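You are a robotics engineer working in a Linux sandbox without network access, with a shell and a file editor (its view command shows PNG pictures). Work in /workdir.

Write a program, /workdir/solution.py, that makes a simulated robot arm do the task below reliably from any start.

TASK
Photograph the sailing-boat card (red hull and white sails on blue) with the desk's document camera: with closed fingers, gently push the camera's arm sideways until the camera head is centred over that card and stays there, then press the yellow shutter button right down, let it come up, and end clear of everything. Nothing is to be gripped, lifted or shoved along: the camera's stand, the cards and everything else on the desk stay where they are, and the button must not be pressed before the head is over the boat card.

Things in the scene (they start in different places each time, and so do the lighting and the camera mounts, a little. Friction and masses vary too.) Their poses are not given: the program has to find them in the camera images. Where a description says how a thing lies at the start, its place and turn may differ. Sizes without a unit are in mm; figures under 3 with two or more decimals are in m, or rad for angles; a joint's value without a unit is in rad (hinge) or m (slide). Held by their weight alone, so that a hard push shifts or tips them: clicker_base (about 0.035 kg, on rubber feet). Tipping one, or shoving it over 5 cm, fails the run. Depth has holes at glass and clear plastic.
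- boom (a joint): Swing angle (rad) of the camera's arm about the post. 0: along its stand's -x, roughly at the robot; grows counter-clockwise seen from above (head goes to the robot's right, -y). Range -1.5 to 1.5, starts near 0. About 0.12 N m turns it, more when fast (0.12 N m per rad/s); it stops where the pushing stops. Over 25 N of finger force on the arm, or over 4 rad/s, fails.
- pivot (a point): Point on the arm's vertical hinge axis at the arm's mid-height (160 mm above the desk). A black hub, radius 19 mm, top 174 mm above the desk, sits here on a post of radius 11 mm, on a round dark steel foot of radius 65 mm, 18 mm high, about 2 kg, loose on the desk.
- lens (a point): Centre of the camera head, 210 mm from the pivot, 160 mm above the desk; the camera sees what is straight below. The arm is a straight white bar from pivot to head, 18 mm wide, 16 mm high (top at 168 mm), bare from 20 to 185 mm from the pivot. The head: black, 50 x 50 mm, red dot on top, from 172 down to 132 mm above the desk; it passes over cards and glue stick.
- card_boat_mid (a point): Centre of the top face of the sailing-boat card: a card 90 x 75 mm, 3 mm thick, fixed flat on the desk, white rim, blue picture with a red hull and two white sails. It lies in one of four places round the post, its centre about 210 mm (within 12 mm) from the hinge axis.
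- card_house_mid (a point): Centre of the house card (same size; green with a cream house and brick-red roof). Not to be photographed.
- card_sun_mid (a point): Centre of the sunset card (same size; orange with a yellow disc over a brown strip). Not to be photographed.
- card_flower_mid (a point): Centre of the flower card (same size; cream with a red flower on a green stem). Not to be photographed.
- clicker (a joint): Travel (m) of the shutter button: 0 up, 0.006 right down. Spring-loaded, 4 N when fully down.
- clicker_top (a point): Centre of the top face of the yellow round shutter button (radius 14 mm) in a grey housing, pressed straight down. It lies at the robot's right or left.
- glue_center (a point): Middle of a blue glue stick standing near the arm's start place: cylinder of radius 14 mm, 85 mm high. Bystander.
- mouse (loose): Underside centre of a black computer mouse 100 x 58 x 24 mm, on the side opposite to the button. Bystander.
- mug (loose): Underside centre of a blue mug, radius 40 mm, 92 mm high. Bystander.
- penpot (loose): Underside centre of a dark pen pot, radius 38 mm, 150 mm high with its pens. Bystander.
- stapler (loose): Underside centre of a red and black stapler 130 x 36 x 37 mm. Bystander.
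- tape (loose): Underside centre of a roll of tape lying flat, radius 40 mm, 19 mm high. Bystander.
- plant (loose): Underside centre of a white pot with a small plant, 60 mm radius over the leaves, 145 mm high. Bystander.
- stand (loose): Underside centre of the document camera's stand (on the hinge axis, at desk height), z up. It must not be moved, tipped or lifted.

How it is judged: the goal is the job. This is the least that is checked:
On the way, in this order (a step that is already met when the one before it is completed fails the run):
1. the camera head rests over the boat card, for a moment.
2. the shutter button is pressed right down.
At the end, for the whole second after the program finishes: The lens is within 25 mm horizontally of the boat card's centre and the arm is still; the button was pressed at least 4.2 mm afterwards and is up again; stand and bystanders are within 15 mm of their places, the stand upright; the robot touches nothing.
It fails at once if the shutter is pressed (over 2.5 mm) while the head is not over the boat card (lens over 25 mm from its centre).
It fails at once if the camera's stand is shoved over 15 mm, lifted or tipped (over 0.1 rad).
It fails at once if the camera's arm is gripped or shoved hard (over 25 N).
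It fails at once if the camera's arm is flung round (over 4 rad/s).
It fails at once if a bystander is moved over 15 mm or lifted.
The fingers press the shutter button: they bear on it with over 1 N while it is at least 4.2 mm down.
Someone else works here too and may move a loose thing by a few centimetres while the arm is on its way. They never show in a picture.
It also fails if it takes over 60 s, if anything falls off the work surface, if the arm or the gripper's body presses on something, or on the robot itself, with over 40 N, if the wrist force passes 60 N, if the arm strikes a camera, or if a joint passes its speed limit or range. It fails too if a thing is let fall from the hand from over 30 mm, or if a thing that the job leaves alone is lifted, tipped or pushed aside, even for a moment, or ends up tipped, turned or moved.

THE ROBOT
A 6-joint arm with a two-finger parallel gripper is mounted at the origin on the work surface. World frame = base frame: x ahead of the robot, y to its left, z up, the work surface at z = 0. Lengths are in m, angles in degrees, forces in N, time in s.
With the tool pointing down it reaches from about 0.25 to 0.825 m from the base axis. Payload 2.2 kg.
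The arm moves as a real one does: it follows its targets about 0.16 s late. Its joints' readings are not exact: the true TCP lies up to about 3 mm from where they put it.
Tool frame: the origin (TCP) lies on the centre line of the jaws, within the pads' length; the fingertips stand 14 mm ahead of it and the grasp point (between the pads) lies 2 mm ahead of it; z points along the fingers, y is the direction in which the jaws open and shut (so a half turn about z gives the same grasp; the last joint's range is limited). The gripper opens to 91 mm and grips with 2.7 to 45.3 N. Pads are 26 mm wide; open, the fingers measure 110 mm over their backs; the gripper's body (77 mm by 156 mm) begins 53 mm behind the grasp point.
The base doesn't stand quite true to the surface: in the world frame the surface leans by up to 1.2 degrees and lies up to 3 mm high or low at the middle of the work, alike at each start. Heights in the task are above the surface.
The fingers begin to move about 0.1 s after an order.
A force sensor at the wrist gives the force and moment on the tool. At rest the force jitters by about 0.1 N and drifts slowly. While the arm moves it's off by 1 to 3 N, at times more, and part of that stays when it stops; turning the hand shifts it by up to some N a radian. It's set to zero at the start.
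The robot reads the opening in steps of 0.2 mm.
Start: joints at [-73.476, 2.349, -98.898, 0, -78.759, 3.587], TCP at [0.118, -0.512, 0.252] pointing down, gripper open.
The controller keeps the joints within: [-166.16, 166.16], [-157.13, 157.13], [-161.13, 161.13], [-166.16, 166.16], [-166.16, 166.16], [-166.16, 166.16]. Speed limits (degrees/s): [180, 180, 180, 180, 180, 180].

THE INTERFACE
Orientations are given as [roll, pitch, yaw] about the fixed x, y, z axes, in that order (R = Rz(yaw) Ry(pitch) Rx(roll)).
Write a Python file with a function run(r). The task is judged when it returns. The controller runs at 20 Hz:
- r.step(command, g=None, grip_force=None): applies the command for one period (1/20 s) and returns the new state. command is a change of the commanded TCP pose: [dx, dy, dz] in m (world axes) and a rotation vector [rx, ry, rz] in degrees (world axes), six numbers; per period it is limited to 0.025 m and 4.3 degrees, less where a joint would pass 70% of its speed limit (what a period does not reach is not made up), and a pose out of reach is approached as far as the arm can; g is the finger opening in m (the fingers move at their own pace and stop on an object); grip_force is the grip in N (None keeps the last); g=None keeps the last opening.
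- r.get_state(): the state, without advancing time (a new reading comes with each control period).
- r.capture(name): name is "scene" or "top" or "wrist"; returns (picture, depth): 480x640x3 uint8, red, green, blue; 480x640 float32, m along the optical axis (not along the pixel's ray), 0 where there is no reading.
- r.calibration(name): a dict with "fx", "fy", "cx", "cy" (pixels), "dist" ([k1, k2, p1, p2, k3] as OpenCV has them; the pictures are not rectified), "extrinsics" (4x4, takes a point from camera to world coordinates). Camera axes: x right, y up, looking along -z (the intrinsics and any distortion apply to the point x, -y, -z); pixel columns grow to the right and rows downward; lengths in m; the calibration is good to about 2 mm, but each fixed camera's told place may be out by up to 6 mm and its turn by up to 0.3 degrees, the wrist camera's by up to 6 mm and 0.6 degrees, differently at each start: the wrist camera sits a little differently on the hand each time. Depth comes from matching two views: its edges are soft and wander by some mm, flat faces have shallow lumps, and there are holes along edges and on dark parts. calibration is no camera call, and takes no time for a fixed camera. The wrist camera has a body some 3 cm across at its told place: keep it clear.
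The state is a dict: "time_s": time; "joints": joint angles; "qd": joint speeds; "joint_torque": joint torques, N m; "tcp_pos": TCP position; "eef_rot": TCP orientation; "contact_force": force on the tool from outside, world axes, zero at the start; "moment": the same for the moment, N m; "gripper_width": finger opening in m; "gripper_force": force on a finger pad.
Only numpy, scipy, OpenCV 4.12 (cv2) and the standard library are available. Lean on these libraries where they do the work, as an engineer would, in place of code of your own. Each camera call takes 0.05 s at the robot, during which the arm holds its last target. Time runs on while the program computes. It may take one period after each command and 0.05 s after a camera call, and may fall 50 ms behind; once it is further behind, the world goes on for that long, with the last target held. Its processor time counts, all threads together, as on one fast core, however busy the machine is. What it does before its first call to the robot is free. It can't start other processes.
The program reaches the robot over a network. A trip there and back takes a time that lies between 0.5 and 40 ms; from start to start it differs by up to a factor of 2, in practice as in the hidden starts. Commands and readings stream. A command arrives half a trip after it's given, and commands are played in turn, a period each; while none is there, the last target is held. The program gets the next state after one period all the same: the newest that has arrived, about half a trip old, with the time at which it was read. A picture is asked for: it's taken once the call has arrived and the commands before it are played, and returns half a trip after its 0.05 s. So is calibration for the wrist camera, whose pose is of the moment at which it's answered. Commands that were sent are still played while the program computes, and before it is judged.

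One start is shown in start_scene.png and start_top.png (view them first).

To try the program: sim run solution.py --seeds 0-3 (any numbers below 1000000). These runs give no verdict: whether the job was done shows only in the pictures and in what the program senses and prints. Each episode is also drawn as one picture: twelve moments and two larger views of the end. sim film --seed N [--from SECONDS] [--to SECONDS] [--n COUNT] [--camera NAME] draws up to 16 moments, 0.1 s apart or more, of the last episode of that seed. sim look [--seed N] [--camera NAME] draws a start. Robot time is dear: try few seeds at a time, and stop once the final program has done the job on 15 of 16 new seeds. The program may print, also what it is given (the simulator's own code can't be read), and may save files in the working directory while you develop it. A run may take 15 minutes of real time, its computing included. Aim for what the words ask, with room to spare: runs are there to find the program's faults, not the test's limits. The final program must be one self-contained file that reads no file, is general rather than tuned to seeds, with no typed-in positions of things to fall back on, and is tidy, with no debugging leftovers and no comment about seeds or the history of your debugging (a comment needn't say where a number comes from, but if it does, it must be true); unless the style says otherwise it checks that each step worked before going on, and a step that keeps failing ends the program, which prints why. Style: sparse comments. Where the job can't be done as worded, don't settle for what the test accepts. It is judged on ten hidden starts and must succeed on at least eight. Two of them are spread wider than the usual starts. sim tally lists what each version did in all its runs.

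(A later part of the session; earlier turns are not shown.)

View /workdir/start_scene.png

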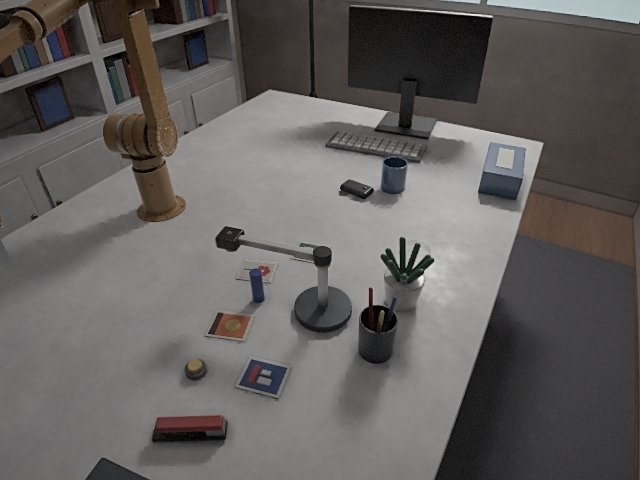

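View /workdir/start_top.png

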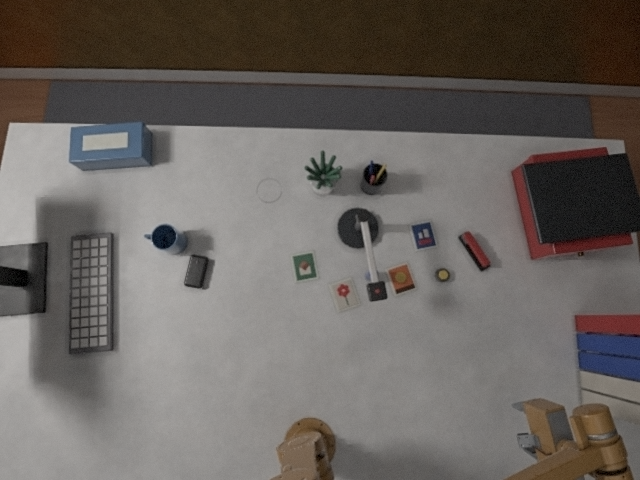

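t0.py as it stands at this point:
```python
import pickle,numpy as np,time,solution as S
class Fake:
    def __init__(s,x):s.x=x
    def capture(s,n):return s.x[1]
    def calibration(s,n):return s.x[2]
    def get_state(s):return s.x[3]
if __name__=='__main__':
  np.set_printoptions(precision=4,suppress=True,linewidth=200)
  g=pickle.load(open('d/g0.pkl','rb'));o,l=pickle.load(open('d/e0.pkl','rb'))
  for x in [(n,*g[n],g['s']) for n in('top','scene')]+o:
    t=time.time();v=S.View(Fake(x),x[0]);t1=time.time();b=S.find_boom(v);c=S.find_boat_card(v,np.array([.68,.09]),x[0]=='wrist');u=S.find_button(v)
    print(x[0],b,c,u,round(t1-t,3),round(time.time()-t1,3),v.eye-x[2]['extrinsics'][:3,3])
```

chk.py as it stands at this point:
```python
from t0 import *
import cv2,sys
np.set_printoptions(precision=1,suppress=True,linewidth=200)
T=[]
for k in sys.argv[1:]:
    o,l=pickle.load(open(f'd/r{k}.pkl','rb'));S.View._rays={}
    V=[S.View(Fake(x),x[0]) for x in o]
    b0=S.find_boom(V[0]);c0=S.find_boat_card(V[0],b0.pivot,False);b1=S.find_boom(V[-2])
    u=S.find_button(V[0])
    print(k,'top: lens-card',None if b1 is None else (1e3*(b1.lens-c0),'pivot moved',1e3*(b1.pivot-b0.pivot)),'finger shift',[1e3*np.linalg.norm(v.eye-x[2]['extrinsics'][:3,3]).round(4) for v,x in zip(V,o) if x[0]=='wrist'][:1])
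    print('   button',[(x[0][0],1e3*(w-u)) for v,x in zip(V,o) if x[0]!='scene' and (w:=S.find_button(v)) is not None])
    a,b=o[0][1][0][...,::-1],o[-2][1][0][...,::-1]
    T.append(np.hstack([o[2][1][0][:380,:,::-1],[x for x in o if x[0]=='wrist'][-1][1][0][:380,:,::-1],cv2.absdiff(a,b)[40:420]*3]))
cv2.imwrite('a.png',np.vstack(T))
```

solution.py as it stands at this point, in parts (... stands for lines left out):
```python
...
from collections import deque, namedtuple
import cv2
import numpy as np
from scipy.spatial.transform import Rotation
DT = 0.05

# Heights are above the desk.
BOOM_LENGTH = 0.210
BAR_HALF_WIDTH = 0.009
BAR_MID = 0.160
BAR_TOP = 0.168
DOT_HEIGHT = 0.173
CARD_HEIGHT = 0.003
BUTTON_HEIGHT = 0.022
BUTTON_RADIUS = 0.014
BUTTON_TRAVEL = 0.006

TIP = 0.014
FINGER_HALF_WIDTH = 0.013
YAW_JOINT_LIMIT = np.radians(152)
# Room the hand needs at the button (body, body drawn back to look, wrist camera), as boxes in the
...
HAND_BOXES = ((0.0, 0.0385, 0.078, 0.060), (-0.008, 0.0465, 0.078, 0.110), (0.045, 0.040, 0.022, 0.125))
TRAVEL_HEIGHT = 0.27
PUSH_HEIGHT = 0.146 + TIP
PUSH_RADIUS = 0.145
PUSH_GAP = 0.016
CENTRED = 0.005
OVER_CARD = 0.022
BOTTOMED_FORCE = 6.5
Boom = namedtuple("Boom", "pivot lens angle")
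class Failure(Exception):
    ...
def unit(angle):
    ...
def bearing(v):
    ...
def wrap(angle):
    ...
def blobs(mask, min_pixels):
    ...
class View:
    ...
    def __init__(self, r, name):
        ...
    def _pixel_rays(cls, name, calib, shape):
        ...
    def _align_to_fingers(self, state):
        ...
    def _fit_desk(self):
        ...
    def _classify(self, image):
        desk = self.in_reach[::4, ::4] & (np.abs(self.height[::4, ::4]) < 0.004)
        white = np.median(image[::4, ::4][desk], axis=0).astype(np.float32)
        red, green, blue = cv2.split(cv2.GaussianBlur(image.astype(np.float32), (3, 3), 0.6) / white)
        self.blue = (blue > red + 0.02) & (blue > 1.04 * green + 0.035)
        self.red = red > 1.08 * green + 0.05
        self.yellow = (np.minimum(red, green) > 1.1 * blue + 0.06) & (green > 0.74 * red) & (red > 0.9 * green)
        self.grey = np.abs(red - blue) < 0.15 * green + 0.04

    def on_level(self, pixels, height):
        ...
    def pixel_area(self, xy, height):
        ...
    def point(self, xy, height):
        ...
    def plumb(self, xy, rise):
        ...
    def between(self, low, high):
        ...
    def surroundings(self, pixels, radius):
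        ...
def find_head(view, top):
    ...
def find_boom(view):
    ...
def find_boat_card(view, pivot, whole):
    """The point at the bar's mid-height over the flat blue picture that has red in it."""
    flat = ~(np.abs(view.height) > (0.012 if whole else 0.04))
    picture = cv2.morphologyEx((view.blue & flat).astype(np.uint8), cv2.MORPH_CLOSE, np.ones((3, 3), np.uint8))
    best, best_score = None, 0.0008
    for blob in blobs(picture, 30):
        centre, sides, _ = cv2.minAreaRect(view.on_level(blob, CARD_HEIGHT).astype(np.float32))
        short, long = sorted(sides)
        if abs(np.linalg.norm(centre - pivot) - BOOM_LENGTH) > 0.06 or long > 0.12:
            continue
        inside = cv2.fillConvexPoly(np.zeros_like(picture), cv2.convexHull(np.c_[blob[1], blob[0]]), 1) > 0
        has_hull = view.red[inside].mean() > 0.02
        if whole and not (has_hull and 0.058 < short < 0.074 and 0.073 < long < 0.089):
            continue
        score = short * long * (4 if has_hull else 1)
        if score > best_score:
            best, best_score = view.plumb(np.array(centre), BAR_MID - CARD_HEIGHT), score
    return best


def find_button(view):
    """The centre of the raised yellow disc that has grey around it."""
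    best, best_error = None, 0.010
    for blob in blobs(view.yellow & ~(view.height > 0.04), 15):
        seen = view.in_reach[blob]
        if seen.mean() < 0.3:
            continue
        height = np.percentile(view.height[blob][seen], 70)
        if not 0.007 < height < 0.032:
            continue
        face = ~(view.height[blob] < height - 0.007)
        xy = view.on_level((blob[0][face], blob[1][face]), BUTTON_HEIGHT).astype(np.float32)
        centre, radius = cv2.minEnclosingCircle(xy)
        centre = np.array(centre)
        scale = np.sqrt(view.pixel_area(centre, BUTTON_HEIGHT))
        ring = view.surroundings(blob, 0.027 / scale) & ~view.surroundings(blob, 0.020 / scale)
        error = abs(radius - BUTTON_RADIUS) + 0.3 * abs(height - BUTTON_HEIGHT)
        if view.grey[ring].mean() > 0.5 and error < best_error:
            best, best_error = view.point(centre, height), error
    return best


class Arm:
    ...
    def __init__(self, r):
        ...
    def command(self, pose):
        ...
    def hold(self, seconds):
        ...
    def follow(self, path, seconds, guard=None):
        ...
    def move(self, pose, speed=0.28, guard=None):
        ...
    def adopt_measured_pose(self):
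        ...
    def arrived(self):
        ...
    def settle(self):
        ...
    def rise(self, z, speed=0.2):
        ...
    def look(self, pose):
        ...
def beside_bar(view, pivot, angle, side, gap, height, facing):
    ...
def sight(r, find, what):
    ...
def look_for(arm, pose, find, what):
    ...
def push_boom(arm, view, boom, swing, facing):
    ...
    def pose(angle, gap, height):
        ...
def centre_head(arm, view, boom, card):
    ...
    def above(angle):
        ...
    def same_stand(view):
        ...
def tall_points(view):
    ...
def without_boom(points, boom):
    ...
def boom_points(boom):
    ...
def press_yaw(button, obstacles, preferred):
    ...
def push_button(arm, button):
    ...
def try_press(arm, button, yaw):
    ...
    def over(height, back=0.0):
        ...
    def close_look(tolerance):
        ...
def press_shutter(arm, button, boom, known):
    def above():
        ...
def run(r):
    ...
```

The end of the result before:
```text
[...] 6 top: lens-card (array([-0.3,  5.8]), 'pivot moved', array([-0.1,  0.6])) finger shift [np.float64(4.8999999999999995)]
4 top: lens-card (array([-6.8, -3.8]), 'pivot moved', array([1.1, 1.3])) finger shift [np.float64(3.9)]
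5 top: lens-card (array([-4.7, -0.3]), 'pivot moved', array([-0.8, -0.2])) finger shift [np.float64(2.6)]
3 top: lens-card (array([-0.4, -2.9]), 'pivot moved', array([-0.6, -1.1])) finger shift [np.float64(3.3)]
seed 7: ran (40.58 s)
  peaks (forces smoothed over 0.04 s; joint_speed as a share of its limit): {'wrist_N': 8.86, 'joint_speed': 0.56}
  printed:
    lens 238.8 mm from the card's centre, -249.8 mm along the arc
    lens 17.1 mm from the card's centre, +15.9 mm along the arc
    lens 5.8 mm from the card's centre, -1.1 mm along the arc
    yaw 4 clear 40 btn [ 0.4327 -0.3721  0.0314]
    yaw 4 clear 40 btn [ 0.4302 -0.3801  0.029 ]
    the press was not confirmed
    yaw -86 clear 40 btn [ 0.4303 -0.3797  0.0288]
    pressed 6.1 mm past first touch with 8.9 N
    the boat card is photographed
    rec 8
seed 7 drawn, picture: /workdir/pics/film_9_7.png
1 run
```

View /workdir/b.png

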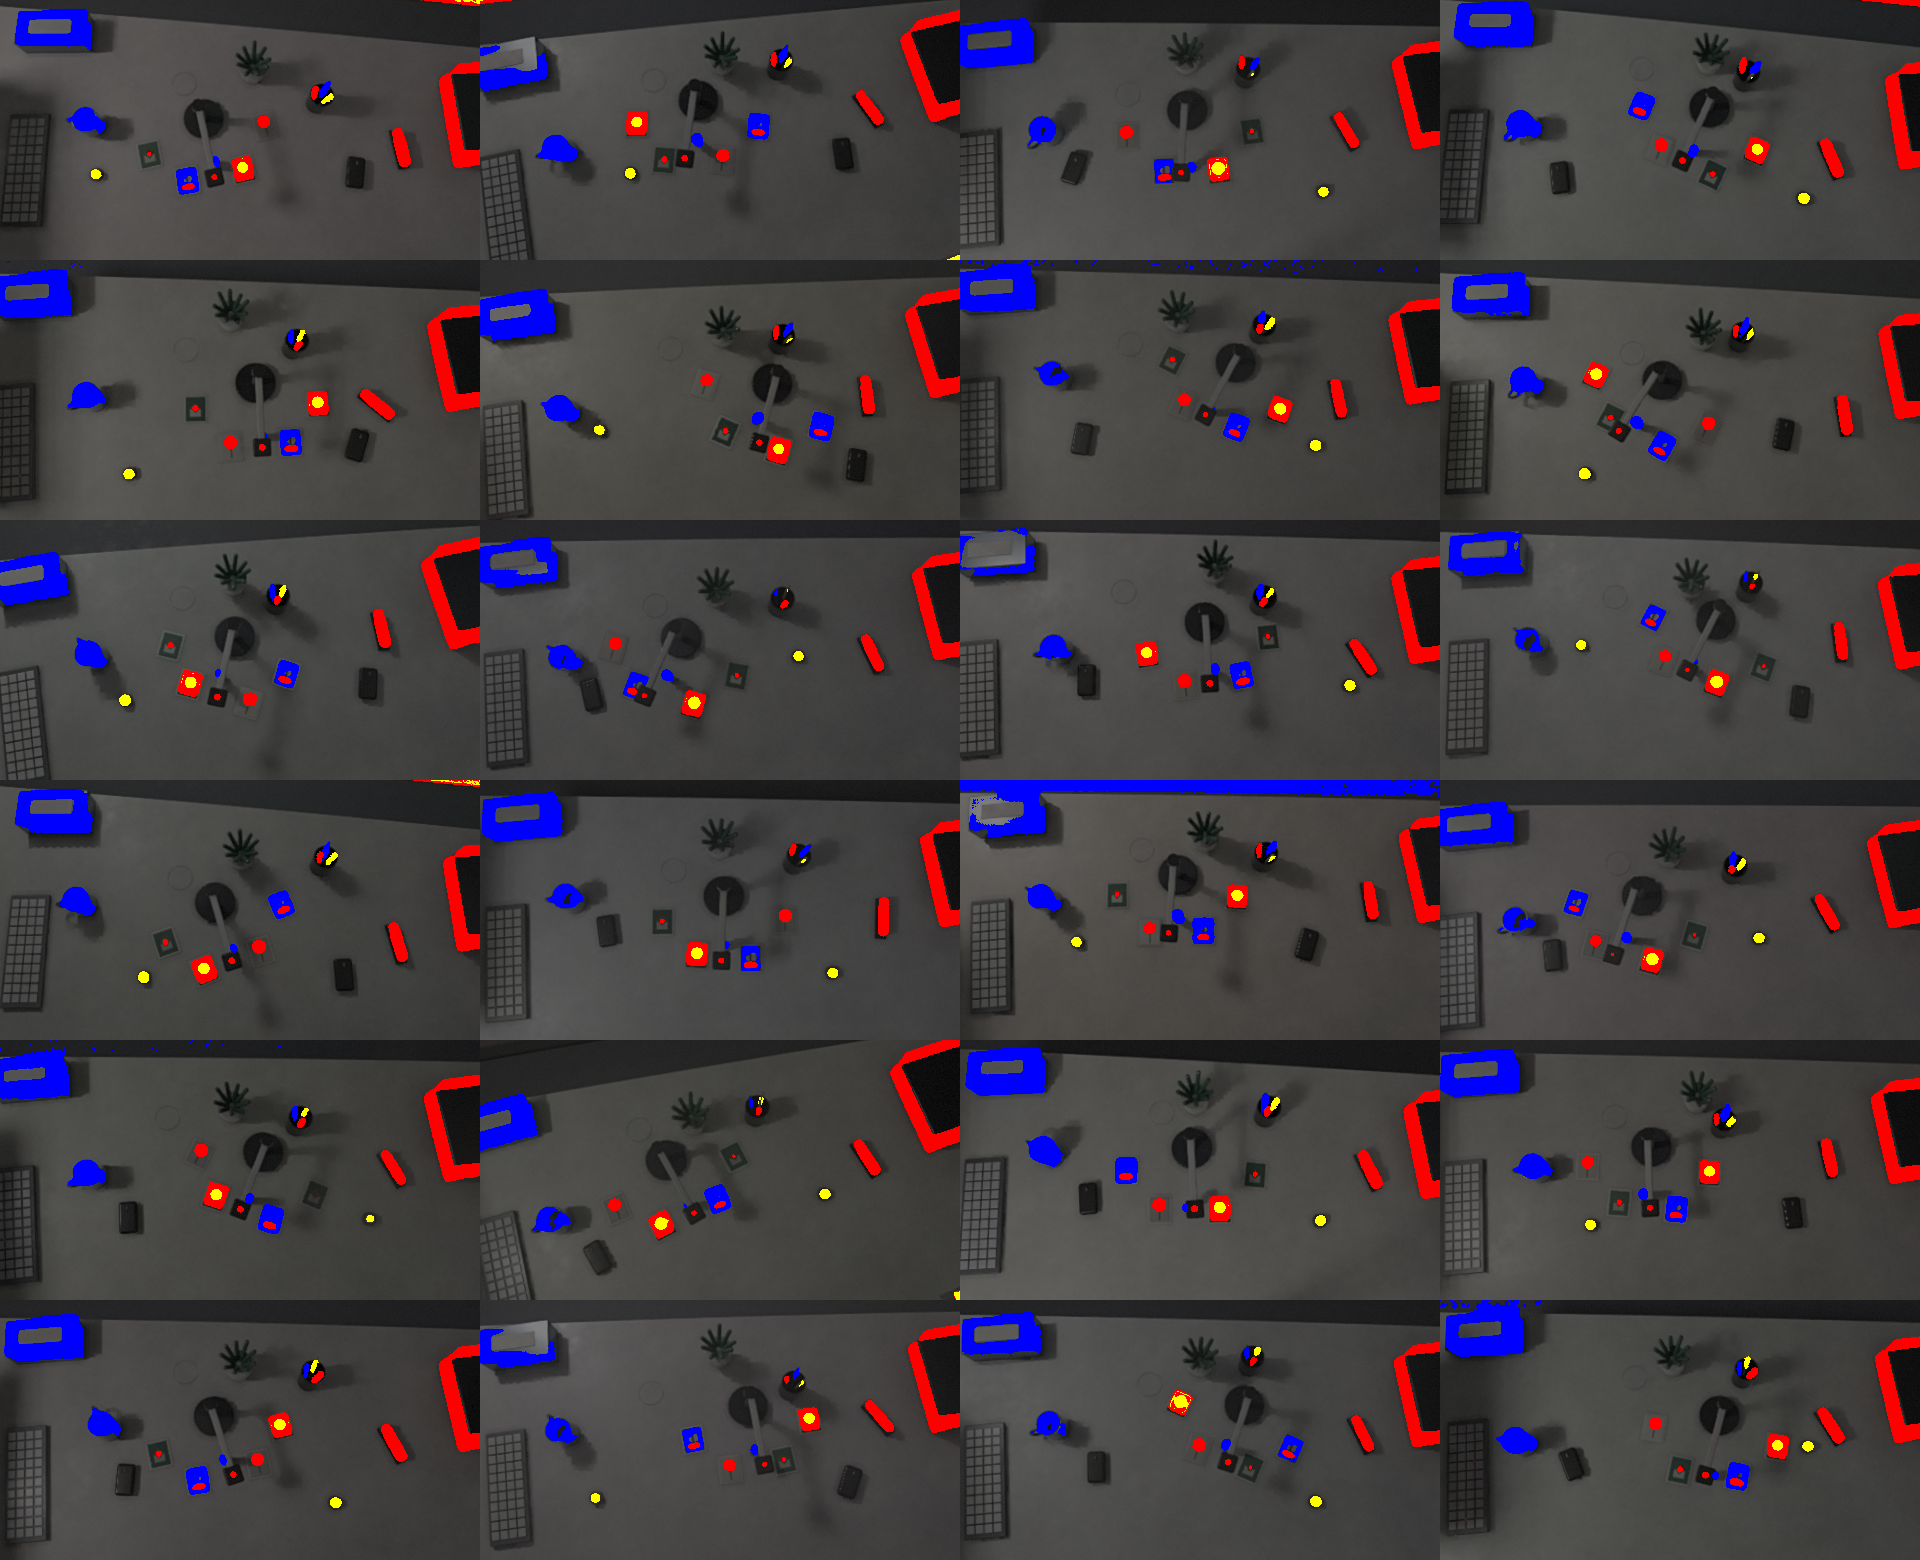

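```bash
cd /workdir; python3 - <<'E'
s=open('solution.py').read()
def between(a,b,new):
    global s
    i=s.index(a);j=s.index(b,i);s=s[:i]+new+s[j:]
def rep(a,b):
    global s
    assert a in s,a
    s=s.replace(a,b)
rep("self.blue = (blue > red + 0.02) & (blue > 1.04 * green + 0.035)","self.blueness = np.where(blue > red + 0.02, blue - 1.04 * green, 0)")
rep("CARD_HEIGHT = 0.003\n","CARD_HEIGHT = 0.003\nCARD_PICTURE = (0.065, 0.080)\n")
between("    flat = ~(np.abs","def find_button",'''    flat = ~(np.abs(view.height) > (0.012 if whole else 0.04))
    best, best_error = None, 0.012 if whole else 0.10
    for level in (0.035, 0.06, 0.10, 0.16):
        picture = ((view.blueness > level) & flat).astype(np.uint8)
        picture = cv2.morphologyEx(picture, cv2.MORPH_CLOSE, np.ones((3, 3), np.uint8))
        for blob in blobs(picture, 30):
            centre, sides, _ = cv2.minAreaRect(view.on_level(blob, CARD_HEIGHT).astype(np.float32))
            if abs(np.linalg.norm(centre - pivot) - BOOM_LENGTH) > 0.06:
                continue
            outline = cv2.convexHull(np.c_[blob[1], blob[0]])
            has_red = view.red[cv2.fillConvexPoly(np.zeros_like(picture), outline, 1) > 0].mean() > 0.02
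            error = np.abs(np.sort(sides) - CARD_PICTURE).sum() + (0 if has_red else 0.04)
            if error < best_error:
                best, best_error = view.plumb(np.array(centre), BAR_MID - CARD_HEIGHT), error
    return best


''')
open('solution.py','w').write(s)
open('dbg.py','w').write(s.replace("            if error < best_error:\n                best, best_error = view.plumb","            if whole and error<.03: print('    ',level,np.round(np.sort(sides)*1e3,1),np.round(centre,4))\n            if error < best_error:\n                best, best_error = view.plumb"))
E
cat > t3.py <<'E'
from t0 import *
import dbg as S
for k in range(2,9):
    o,l=pickle.load(open(f'd/r{k}.pkl','rb'));S.View._rays={}
    V=[S.View(Fake(x),x[0]) for x in o];b=S.find_boom(V[0]);w=[v for v,x in zip(V,o) if x[0]=='wrist'][0]
    print(k,S.find_boat_card(V[0],b.pivot,False),S.find_boat_card(w,b.pivot,True))
E
python3 t3.py; cat solution.py
```

```text
     0.035 [64.6 79.4] [ 0.6489 -0.1159]
     0.06 [63.3 78.3] [ 0.649  -0.1159]
     0.1 [61.7 76.4] [ 0.649  -0.1159]
     0.16 [58.7 72.9] [ 0.6489 -0.116 ]
2 [ 0.64497914 -0.11607332] [ 0.65036998 -0.11410334]
     0.035 [66.6 81.6] [ 0.4799 -0.3213]
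     0.06 [64.4 79.6] [ 0.48   -0.3213]
     0.1 [61.3 77.2] [ 0.4803 -0.3211]
3 [ 0.48651344 -0.3143559 ] [ 0.4802301  -0.31912781]
     0.035 [64.5 79.6] [ 0.4369 -0.1716]
     0.06 [63.3 78.4] [ 0.437  -0.1715]
     0.1 [61.4 76.5] [ 0.437  -0.1715]
4 [ 0.440235   -0.17091133] [ 0.43843288 -0.16939166]
     0.035 [62.1 77.3] [0.4806 0.1029]
     0.06 [61. 76.] [0.4806 0.1029]
     0.1 [59. 74.] [0.4806 0.103 ]
5 [0.48043403 0.10854987] [0.48209207 0.10461806]
     0.035 [63.5 78.5] [0.6956 0.1089]
     0.06 [62.1 76.9] [0.6957 0.1089]
     0.1 [59.4 74. ] [0.6958 0.1088]
6 [0.69881367 0.11398231] [0.69806293 0.10961096]
     0.035 [63.3 78.5] [0.4872 0.2704]
     0.06 [62.3 77.2] [0.4872 0.2704]
     0.1 [60.3 75.3] [0.4873 0.2704]
     0.16 [54.9 69.9] [0.4874 0.2705]
7 [0.49250475 0.27955328] [0.48705673 0.27166857]
     0.035 [65.4 80.5] [0.6696 0.1495]
     0.06 [63.9 79. ] [0.6697 0.1496]
     0.1 [62.  76.9] [0.6697 0.1496]
     0.16 [58.8 73.6] [0.6697 0.1493]
8 [0.66950261 0.1514927 ] [0.6715934  0.15137117]
"""Swing the document camera's head over the sailing-boat card, then press the shutter button."""
from collections import deque, namedtuple

import cv2
import numpy as np
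from scipy.spatial.transform import Rotation

DT = 0.05

# Heights are above the desk.
BOOM_LENGTH = 0.210
BAR_HALF_WIDTH = 0.009
BAR_MID = 0.160
BAR_TOP = 0.168
DOT_HEIGHT = 0.173
CARD_HEIGHT = 0.003
CARD_PICTURE = (0.065, 0.080)
BUTTON_HEIGHT = 0.022
BUTTON_RADIUS = 0.014
BUTTON_TRAVEL = 0.006

TIP = 0.014
FINGER_HALF_WIDTH = 0.013
YAW_JOINT_LIMIT = np.radians(152)
# Room the hand needs at the button (body, body drawn back to look, wrist camera), as boxes in the
# tool frame: centre x, half x, half y, underside above the fingertips' lowest point.
HAND_BOXES = ((0.0, 0.0385, 0.078, 0.060), (-0.008, 0.0465, 0.078, 0.110), (0.045, 0.040, 0.022, 0.125))

TRAVEL_HEIGHT = 0.27
PUSH_HEIGHT = 0.146 + TIP
PUSH_RADIUS = 0.145
PUSH_GAP = 0.016
CENTRED = 0.005
OVER_CARD = 0.022
BOTTOMED_FORCE = 6.5

Boom = namedtuple("Boom", "pivot lens angle")


class Failure(Exception):
    pass


def unit(angle):
    return np.array([np.cos(angle), np.sin(angle)])


def bearing(v):
    return np.arctan2(v[1], v[0])


def wrap(angle):
    return (angle + np.pi) % (2 * np.pi) - np.pi


def blobs(mask, min_pixels):
    count, labels, stats, _ = cv2.connectedComponentsWithStats(mask.astype(np.uint8))
    for i in range(1, count):
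        if stats[i, cv2.CC_STAT_AREA] >= min_pixels:
            x, y, w, h = stats[i, :4]
            rows, cols = np.nonzero(labels[y:y + h, x:x + w] == i)
            yield rows + y, cols + x


class View:
    """One picture, with every pixel's colour class and its height above the fitted desk plane."""

    _rays = {}

    def __init__(self, r, name):
        image, depth = r.capture(name)
        calib = r.calibration(name)
        pose = np.asarray(calib["extrinsics"], np.float32)
        self.focal = calib["fx"]
        self.eye = pose[:3, 3].copy()
        self.rays = self._pixel_rays(name, calib, depth.shape) @ pose[:3, :3].T
        self.valid = depth > 0
        self.points = self.eye + self.rays * depth[..., None]
        if name == "wrist":
            self._align_to_fingers(r.get_state())
        x, y = self.points[..., 0], self.points[..., 1]
        self.in_reach = self.valid & (x > 0.15) & (x < 0.9) & (np.abs(y) < 0.68)
        self._fit_desk()
        self._classify(image)

    @classmethod
    def _pixel_rays(cls, name, calib, shape):
        if name not in cls._rays:
            k = np.array([[calib["fx"], 0, calib["cx"]], [0, calib["fy"], calib["cy"]], [0, 0, 1]])
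            pixels = np.indices(shape, np.float32)[::-1].reshape(2, -1).T
            n = cv2.undistortPoints(pixels[:, None].copy(), k, np.asarray(calib["dist"], float))
            n = n.reshape(*shape, 2)
            cls._rays[name] = np.dstack([n[..., 0], -n[..., 1], -np.ones(shape, np.float32)])
        return cls._rays[name]

    def _align_to_fingers(self, state):
        """Take out the wrist camera's mounting error, using the closed fingers as a known target."""
        axes = Rotation.from_euler("xyz", state["eef_rot"], degrees=True).as_matrix()
        p = (self.points[::2][self.valid[::2]] - state["tcp_pos"]) @ axes
        p = p[(p[:, 2] > -0.035) & (p[:, 2] < 0) & (np.abs(p[:, 1]) < 0.025) & (np.abs(p[:, 0] - 0.013) < 0.012)]
        if len(p) < 100:
            return
        face = np.median(p[:, 0])
        middle = np.mean(np.percentile(p[np.abs(p[:, 0] - face) < 0.002, 1], [3, 97]))
        shift = (axes @ [FINGER_HALF_WIDTH - face, -middle, 0]).astype(np.float32)
        self.eye += shift
        self.points += shift

    def _fit_desk(self):
        p = self.points[::4, ::4][self.in_reach[::4, ::4]].astype(float)
        p = p[np.abs(p[:, 2]) < 0.03]
        if len(p) < 500:
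            raise Failure("the desk is not in view")
        design = np.c_[p[:, :2], np.ones(len(p))]
        self.plane = np.array([0, 0, np.percentile(p[:, 2], 40)])
        for band in (0.012, 0.008, 0.006, 0.004, 0.004):
            near = np.abs(p[:, 2] - design @ self.plane) < band
            self.plane = np.linalg.lstsq(design[near], p[near, 2], rcond=None)[0]
        self.up = np.r_[-self.plane[:2], 1.0]
        self.height = np.where(self.valid, self.points @ self.up - self.plane[2], np.nan)

    def _classify(self, image):
        desk = self.in_reach[::4, ::4] & (np.abs(self.height[::4, ::4]) < 0.004)
        white = np.median(image[::4, ::4][desk], axis=0).astype(np.float32)
        red, green, blue = cv2.split(cv2.GaussianBlur(image.astype(np.float32), (3, 3), 0.6) / white)
        self.blueness = np.where(blue > red + 0.02, blue - 1.04 * green, 0)
        self.red = red > 1.08 * green + 0.05
        self.yellow = (np.minimum(red, green) > 1.1 * blue + 0.06) & (green > 0.74 * red) & (red > 0.9 * green)
        self.grey = np.abs(red - blue) < 0.15 * green + 0.04

    def on_level(self, pixels, height):
        """World x, y at which these pixels' rays meet the level `height` above the desk."""
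        rays = self.rays[pixels]
        reach = (height + self.plane[2] - self.eye @ self.up) / (rays @ self.up)
        return (self.eye + rays * reach[:, None])[:, :2]

    def pixel_area(self, xy, height):
        offset = self.point(xy, height) - self.eye
        return (np.linalg.norm(offset) / self.focal) ** 2

    def point(self, xy, height):
        return np.r_[xy, self.plane[:2] @ xy + self.plane[2] + height]

    def plumb(self, xy, rise):
        return xy + self.up[:2] * rise

    def between(self, low, high):
        return self.in_reach & (self.height > low) & (self.height < high)

    def surroundings(self, pixels, radius):
        mask = np.zeros(self.valid.shape, np.uint8)
        cv2.circle(mask, (round(pixels[1].mean()), round(pixels[0].mean())), max(round(radius), 2), 1, -1)
        return mask > 0


def find_head(view, top):
    """The centre of the widest plateau among the points `top`, refined by the red dot if that shows."""
    cell = 0.004
    origin = top.min(axis=0) - 0.04
    cells = ((top - origin) / cell).astype(int)
    grid = np.zeros(cells.max(axis=0) + 10, np.float32)
    grid[cells[:, 0], cells[:, 1]] = 1
    grid = cv2.morphologyEx(grid, cv2.MORPH_CLOSE, np.ones((3, 3), np.uint8))
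    disc = cv2.getStructuringElement(cv2.MORPH_ELLIPSE, (15, 15)).astype(np.float32)
    fill = cv2.filter2D(grid, -1, disc / disc.sum(), borderType=cv2.BORDER_CONSTANT)
    if fill.max() < 0.45:
        return None
    head = origin + (np.argwhere(fill > 0.95 * fill.max()).mean(axis=0) + 0.5) * cell
    reddish = view.red & ~(np.abs(view.height - DOT_HEIGHT) > 0.015)
    dots = [view.on_level(blob, DOT_HEIGHT) for blob in blobs(reddish, 3)]
    dots = [dot for dot in dots if np.linalg.norm(dot.mean(axis=0) - head) < 0.014]
    return max(dots, key=len).mean(axis=0) if dots else head


def find_boom(view):
    """The camera head and the bar leading away from it. Positions are at the bar's mid-height."""
    level = view.between(0.154, 0.187) & (np.abs(view.points[..., 1]) < 0.5)
    top, heights = view.on_level(level, BAR_TOP), view.height[level]
    lens = find_head(view, top) if len(top) > 100 else None
    if lens is None:
        return None
    rel = top - lens
    distance = np.linalg.norm(rel, axis=1)
    span = (distance > 0.045) & (distance < 0.225)
    if span.sum() < 30:
        return None
    span &= heights > np.median(heights[span]) - 0.005
    rel = rel[span]
    angles = np.radians(np.arange(-180, 180, 3))
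    sample = rel[::max(1, len(rel) // 500)]
    votes = (np.abs(sample @ unit(angles + np.pi / 2)) < BAR_HALF_WIDTH) & (sample @ unit(angles) > 0)
    angle = angles[votes.sum(axis=0).argmax()]
    for _ in range(2):
        bar = rel[(np.abs(rel @ unit(angle + np.pi / 2)) < 0.024) & (rel @ unit(angle) > 0)]
        angle = bearing(bar.mean(axis=0))
    if (np.histogram(bar @ unit(angle), 14, (0.045, 0.185))[0] > 0).mean() < 0.6:
        return None
    lens = view.plumb(lens, BAR_MID - DOT_HEIGHT)
    return Boom(lens + BOOM_LENGTH * unit(angle), lens, wrap(angle + np.pi))


def find_boat_card(view, pivot, whole):
    """The point at the bar's mid-height over the flat blue picture that has red in it."""
    flat = ~(np.abs(view.height) > (0.012 if whole else 0.04))
    best, best_error = None, 0.012 if whole else 0.10
    for level in (0.035, 0.06, 0.10, 0.16):
        picture = ((view.blueness > level) & flat).astype(np.uint8)
        picture = cv2.morphologyEx(picture, cv2.MORPH_CLOSE, np.ones((3, 3), np.uint8))
        for blob in blobs(picture, 30):
            centre, sides, _ = cv2.minAreaRect(view.on_level(blob, CARD_HEIGHT).astype(np.float32))
            if abs(np.linalg.norm(centre - pivot) - BOOM_LENGTH) > 0.06:
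                continue
            outline = cv2.convexHull(np.c_[blob[1], blob[0]])
            has_red = view.red[cv2.fillConvexPoly(np.zeros_like(picture), outline, 1) > 0].mean() > 0.02
            error = np.abs(np.sort(sides) - CARD_PICTURE).sum() + (0 if has_red else 0.04)
            if error < best_error:
                best, best_error = view.plumb(np.array(centre), BAR_MID - CARD_HEIGHT), error
    return best


def find_button(view):
    """The centre of the raised yellow disc that has grey around it."""
    best, best_error = None, 0.010
    for blob in blobs(view.yellow & ~(view.height > 0.04), 15):
        seen = view.in_reach[blob]
        if seen.mean() < 0.3:
            continue
        height = np.percentile(view.height[blob][seen], 70)
        if not 0.007 < height < 0.032:
            continue
        face = ~(view.height[blob] < height - 0.007)
        xy = view.on_level((blob[0][face], blob[1][face]), BUTTON_HEIGHT).astype(np.float32)
        centre, radius = cv2.minEnclosingCircle(xy)
        centre = np.array(centre)
        scale = np.sqrt(view.pixel_area(centre, BUTTON_HEIGHT))
        ring = view.surroundings(blob, 0.027 / scale) & ~view.surroundings(blob, 0.020 / scale)
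        error = abs(radius - BUTTON_RADIUS) + 0.3 * abs(height - BUTTON_HEIGHT)
        if view.grey[ring].mean() > 0.5 and error < best_error:
            best, best_error = view.point(centre, height), error
    return best


class Arm:
    """Smooth moves with the tool pointing down. A pose is (x, y, z, yaw in rad)."""

    def __init__(self, r):
        self.r = r
        self.state = r.get_state()
        self.forces = deque(maxlen=21)
        self.adopt_measured_pose()

    def command(self, pose):
        rotation = Rotation.from_euler("xyz", [np.pi, 0, pose[3]])
        turn = (rotation * self.rotation.inv()).as_rotvec(degrees=True)
        self.state = self.r.step(np.r_[pose[:3] - self.pose[:3], turn], g=0.0, grip_force=15)
        self.forces.append(np.array(self.state["contact_force"]))
        self.pose, self.rotation = np.array(pose, float), rotation

    def hold(self, seconds):
        for _ in range(round(seconds / DT)):
            self.command(self.pose)

    def follow(self, path, seconds, guard=None):
        """Play path(0..1). Returns False if the force jumped by more than `guard` (sideways, upward)."""
        steps = max(int(np.ceil(seconds / DT)), 6)
        for k in range(1, steps + 1):
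            self.command(path((1 - np.cos(np.pi * k / steps)) / 2))
            jump = self.forces[-1] - np.median(self.forces, axis=0)
            if guard and (np.linalg.norm(jump[:2]) > guard[0] or jump[2] > guard[1]):
                return False
        return True

    def move(self, pose, speed=0.28, guard=None):
        start, change = self.pose, pose - self.pose
        wrist_turn = abs(change[3]) + abs(bearing(pose) - bearing(start))
        seconds = max(np.linalg.norm(change[:3]) / speed, abs(change[3]) / 0.9, wrist_turn / 1.2, 0.4)
        return self.follow(lambda s: start + s * change, seconds, guard)

    def adopt_measured_pose(self):
        self.rotation = Rotation.from_euler("xyz", self.state["eef_rot"], degrees=True)
        self.pose = np.r_[self.state["tcp_pos"], np.radians(self.state["eef_rot"][2])]

    def arrived(self):
        off = np.linalg.norm(self.pose[:3] - self.state["tcp_pos"])
        turned = wrap(self.pose[3] - np.radians(self.state["eef_rot"][2]))
        return off < 0.003 and abs(turned) < 0.02

    def settle(self):
        goal = self.pose
        for _ in range(3):
            for wait in (0.5, 0.3):
                self.hold(wait)
                if self.arrived():
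                    return
            self.adopt_measured_pose()
            self.pose[3] = goal[3] + wrap(self.pose[3] - goal[3])
            self.move(goal, 0.1)
        raise Failure(f"the arm cannot reach {np.round(goal[:3], 3)}")

    def rise(self, z, speed=0.2):
        self.move(np.r_[self.pose[:2], z, self.pose[3]], speed)

    def look(self, pose):
        self.move(pose)
        self.settle()
        return View(self.r, "wrist")


def beside_bar(view, pivot, angle, side, gap, height, facing):
    """Hand pose `gap` short of pushing the bar at `angle` in the sense `side` (+1: counter-clockwise)."""
    back = side * (BAR_HALF_WIDTH + FINGER_HALF_WIDTH + gap)
    xy = pivot + PUSH_RADIUS * unit(angle) - back * unit(angle + np.pi / 2)
    yaw = wrap(angle - np.pi) - facing * np.pi / 2
    yaw = bearing(xy) + np.clip(yaw - bearing(xy), -YAW_JOINT_LIMIT, YAW_JOINT_LIMIT)
    return np.r_[view.point(xy, height), yaw]


def sight(r, find, what):
    for name in ("top", "top", "scene"):
        view = View(r, name)
        found = find(view)
        if found is not None:
            return view, found
    raise Failure(f"the fixed cameras do not see {what}")


def look_for(arm, pose, find, what):
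    """Look from `pose`, then from either side of it in case of glare or something in the way."""
    for ahead, aside, higher in ((0, 0, 0), (0.02, 0.08, 0.05), (0.02, -0.08, 0.05)):
        shift = ahead * unit(pose[3]) + aside * unit(pose[3] + np.pi / 2)
        view = arm.look(pose + np.r_[shift, higher, 0])
        found = find(view)
        if found is not None:
            return view, found
    raise Failure(f"the wrist camera does not see {what}")


def push_boom(arm, view, boom, swing, facing):
    side = np.sign(swing)

    def pose(angle, gap, height):
        return beside_bar(view, boom.pivot, angle, side, gap, height, facing)

    arm.move(pose(boom.angle, PUSH_GAP, 0.205), 0.15)
    if arm.move(pose(boom.angle, PUSH_GAP, PUSH_HEIGHT), 0.06, guard=(6.0, 3.0)):
        arm.move(pose(boom.angle, 0.004, PUSH_HEIGHT), 0.03)
        free = arm.follow(lambda s: pose(boom.angle + s * swing, 0.004 * (1 - s), PUSH_HEIGHT),
                          1.0 + abs(swing) / 0.4, guard=(5.0, 5.0))
        if free:
            arm.hold(0.5)
        else:
            print("the push met resistance")
        away = -side * 0.012 * unit(bearing(arm.pose[:2] - boom.pivot) + np.pi / 2)
        arm.move(arm.pose + np.r_[away, 0, 0], 0.04)
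    else:
        print("the fingers met something on the way down")
    arm.rise(view.point(arm.pose[:2], TRAVEL_HEIGHT)[2], 0.15)


def centre_head(arm, view, boom, card):
    """Push the head over the card and confirm it from above. Returns the boom as last seen."""
    goal = bearing(card - boom.pivot)
    facing = np.sign(wrap(goal - boom.angle))

    def above(angle):
        return beside_bar(view, boom.pivot, angle, facing, PUSH_GAP, TRAVEL_HEIGHT, facing)

    def same_stand(view):
        seen = find_boom(view)
        return seen if seen and np.linalg.norm(seen.pivot - boom.pivot) < 0.08 else None

    view, card = look_for(arm, above(goal), lambda v: find_boat_card(v, boom.pivot, whole=True), "the boat card")
    expected = boom.angle
    for pushes in range(5):
        view, boom = look_for(arm, above(expected), same_stand, "the camera's arm")
        swing = wrap(bearing(card - boom.pivot) - boom.angle)
        miss = np.linalg.norm(card - boom.lens)
        print(f"lens {miss * 1000:.1f} mm from the card's centre, {swing * BOOM_LENGTH * 1000:+.1f} mm along the arc")
        out_of_tries = pushes == 4 or arm.state["time_s"] > 34
        if abs(swing) * BOOM_LENGTH < CENTRED or out_of_tries:
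            break
        push_boom(arm, view, boom, swing, facing)
        expected = boom.angle + swing
    if miss > OVER_CARD:
        raise Failure("the head could not be brought over the boat card; the shutter was not pressed")
    return boom


def tall_points(view):
    """Rows of x, y, height for whatever stands high enough to be in the hand's way."""
    robot = cv2.dilate((view.height > 0.21).astype(np.uint8), np.ones((21, 21), np.uint8)) > 0
    tall = cv2.erode(view.between(0.05, 0.2).astype(np.uint8), np.ones((2, 2), np.uint8)) > 0
    tall &= ~robot
    return np.c_[view.points[tall][:, :2], view.height[tall]]


def without_boom(points, boom):
    rel = points[:, :2] - boom.pivot
    nearest = np.clip(rel @ unit(boom.angle), 0, BOOM_LENGTH)[:, None] * unit(boom.angle)
    return points[np.linalg.norm(rel - nearest, axis=1) > 0.07]


def boom_points(boom):
    along, across = unit(boom.angle), unit(boom.angle + np.pi / 2)
    head = [boom.lens + a * along + b * across for a in (-0.025, 0, 0.025) for b in (-0.025, 0, 0.025)]
    xy = np.vstack([head, np.linspace(boom.pivot, boom.lens, 15)])
    return np.c_[xy, np.full(len(xy), DOT_HEIGHT)]


def press_yaw(button, obstacles, preferred):
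    """The hand's turn that keeps its body and camera clear of things, and the clearance it gives."""
    rel = obstacles[:, :2] - button[:2]
    near = np.linalg.norm(rel, axis=1) < 0.16
    stride = max(1, near.sum() // 3000)
    rel, heights = rel[near][::stride], obstacles[near, 2][::stride]
    yaws = bearing(button) + np.radians(np.arange(-150, 151, 5))
    clearance = np.full(len(yaws), 0.04)
    for centre, half_x, half_y, underside in HAND_BOXES:
        p = rel[heights > BUTTON_HEIGHT - BUTTON_TRAVEL + underside - 0.015]
        if len(p):
            dx = np.abs(p @ unit(yaws) - centre) - half_x
            dy = np.abs(p @ unit(yaws + np.pi / 2)) - half_y
            gap = np.hypot(np.maximum(dx, 0), np.maximum(dy, 0)) + np.minimum(np.maximum(dx, dy), 0)
            clearance = np.minimum(clearance, gap.min(axis=0))
    best = np.argmax(clearance - 0.003 * np.abs(yaws - preferred))
    return yaws[best], clearance[best]


def push_button(arm, button):
    """Lower the fingers until the button bottoms out. True if its spring's travel was felt on the way."""
    arm.hold(0.3)
    zero = np.mean([f[2] for f in list(arm.forces)[-4:]])
    touch = None
    while arm.pose[2] - TIP > button[2] - BUTTON_TRAVEL - 0.012:
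        force, z = arm.state["contact_force"][2] - zero, arm.state["tcp_pos"][2]
        if force > BOTTOMED_FORCE:
            break
        if force < 0.5:
            touch = None
        elif touch is None:
            touch = z
        speed = 0.010 if touch is None else 0.003
        arm.command(arm.pose - [0, 0, speed * DT, 0])
    arm.hold(0.3)
    force = arm.state["contact_force"][2] - zero
    travel = 0.0 if touch is None else touch - arm.state["tcp_pos"][2]
    print(f"pressed {travel * 1000:.1f} mm past first touch with {force:.1f} N")
    arm.rise(arm.pose[2] + 0.02, 0.04)
    return force > 5.5 and travel > 0.0035


def try_press(arm, button, yaw):
    """Go down to the button, aim again from close by and press. Returns whether that worked."""
    def over(height, back=0.0):
        return np.r_[button[:2] - back * unit(yaw), button[2] + TIP + height, yaw]

    def close_look(tolerance):
        if not arm.move(over(0.045, 0.016), 0.14, guard=(8.0, 3.0)):
            return None
        arm.settle()
        seen = find_button(View(arm.r, "wrist"))
        return seen if seen is not None and np.linalg.norm(seen[:2] - button[:2]) < tolerance else None

    button = close_look(0.012)
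    if button is None or not arm.move(over(0.012), 0.05, guard=(8.0, 3.0)) or not push_button(arm, button):
        return False
    after = close_look(0.008)
    return after is not None and after[2] > button[2] - BUTTON_TRAVEL / 2


def press_shutter(arm, button, boom, known):
    def above():
        return np.r_[button[:2], button[2] - BUTTON_HEIGHT + TRAVEL_HEIGHT, yaw]

    known = np.vstack([known, boom_points(boom), tall_points(View(arm.r, "top"))])
    yaw, _ = press_yaw(button, known, arm.pose[3])
    for attempt in range(3):
        view, button = look_for(arm, above(), find_button, "the shutter button")
        # A retry turns the hand, so that the camera sees the button from another side.
        preferred = yaw if attempt == 0 else yaw - np.copysign(np.pi / 2, yaw - bearing(button))
        yaw, clearance = press_yaw(button, np.vstack([known, tall_points(view)]), preferred)
        if clearance < 0.002:
            raise Failure("there is no room for the hand at the button")
        arm.move(above())
        done = try_press(arm, button, yaw)
        arm.rise(above()[2])
        if done:
            return
        print("the press was not confirmed")
        if arm.state["time_s"] > 44:
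            break
    raise Failure("the shutter button was not confirmed pressed and up again")


def run(r):
    arm = Arm(r)
    try:
        view, boom = sight(r, find_boom, "the camera's arm")
        if boom.lens[0] > boom.pivot[0]:  # the head starts on the robot's side, so that was the hub
            boom = Boom(boom.lens, boom.pivot, wrap(boom.angle + np.pi))
        _, card = sight(r, lambda v: find_boat_card(v, boom.pivot, whole=False), "the boat card")
        _, button = sight(r, find_button, "the shutter button")
        known = without_boom(tall_points(view), boom)
        boom = centre_head(arm, view, boom, card)
        press_shutter(arm, button, boom, known)
        print("the boat card is photographed")
    except Failure as why:
        print("stopped:", why)
    arm.hold(0.5)
```

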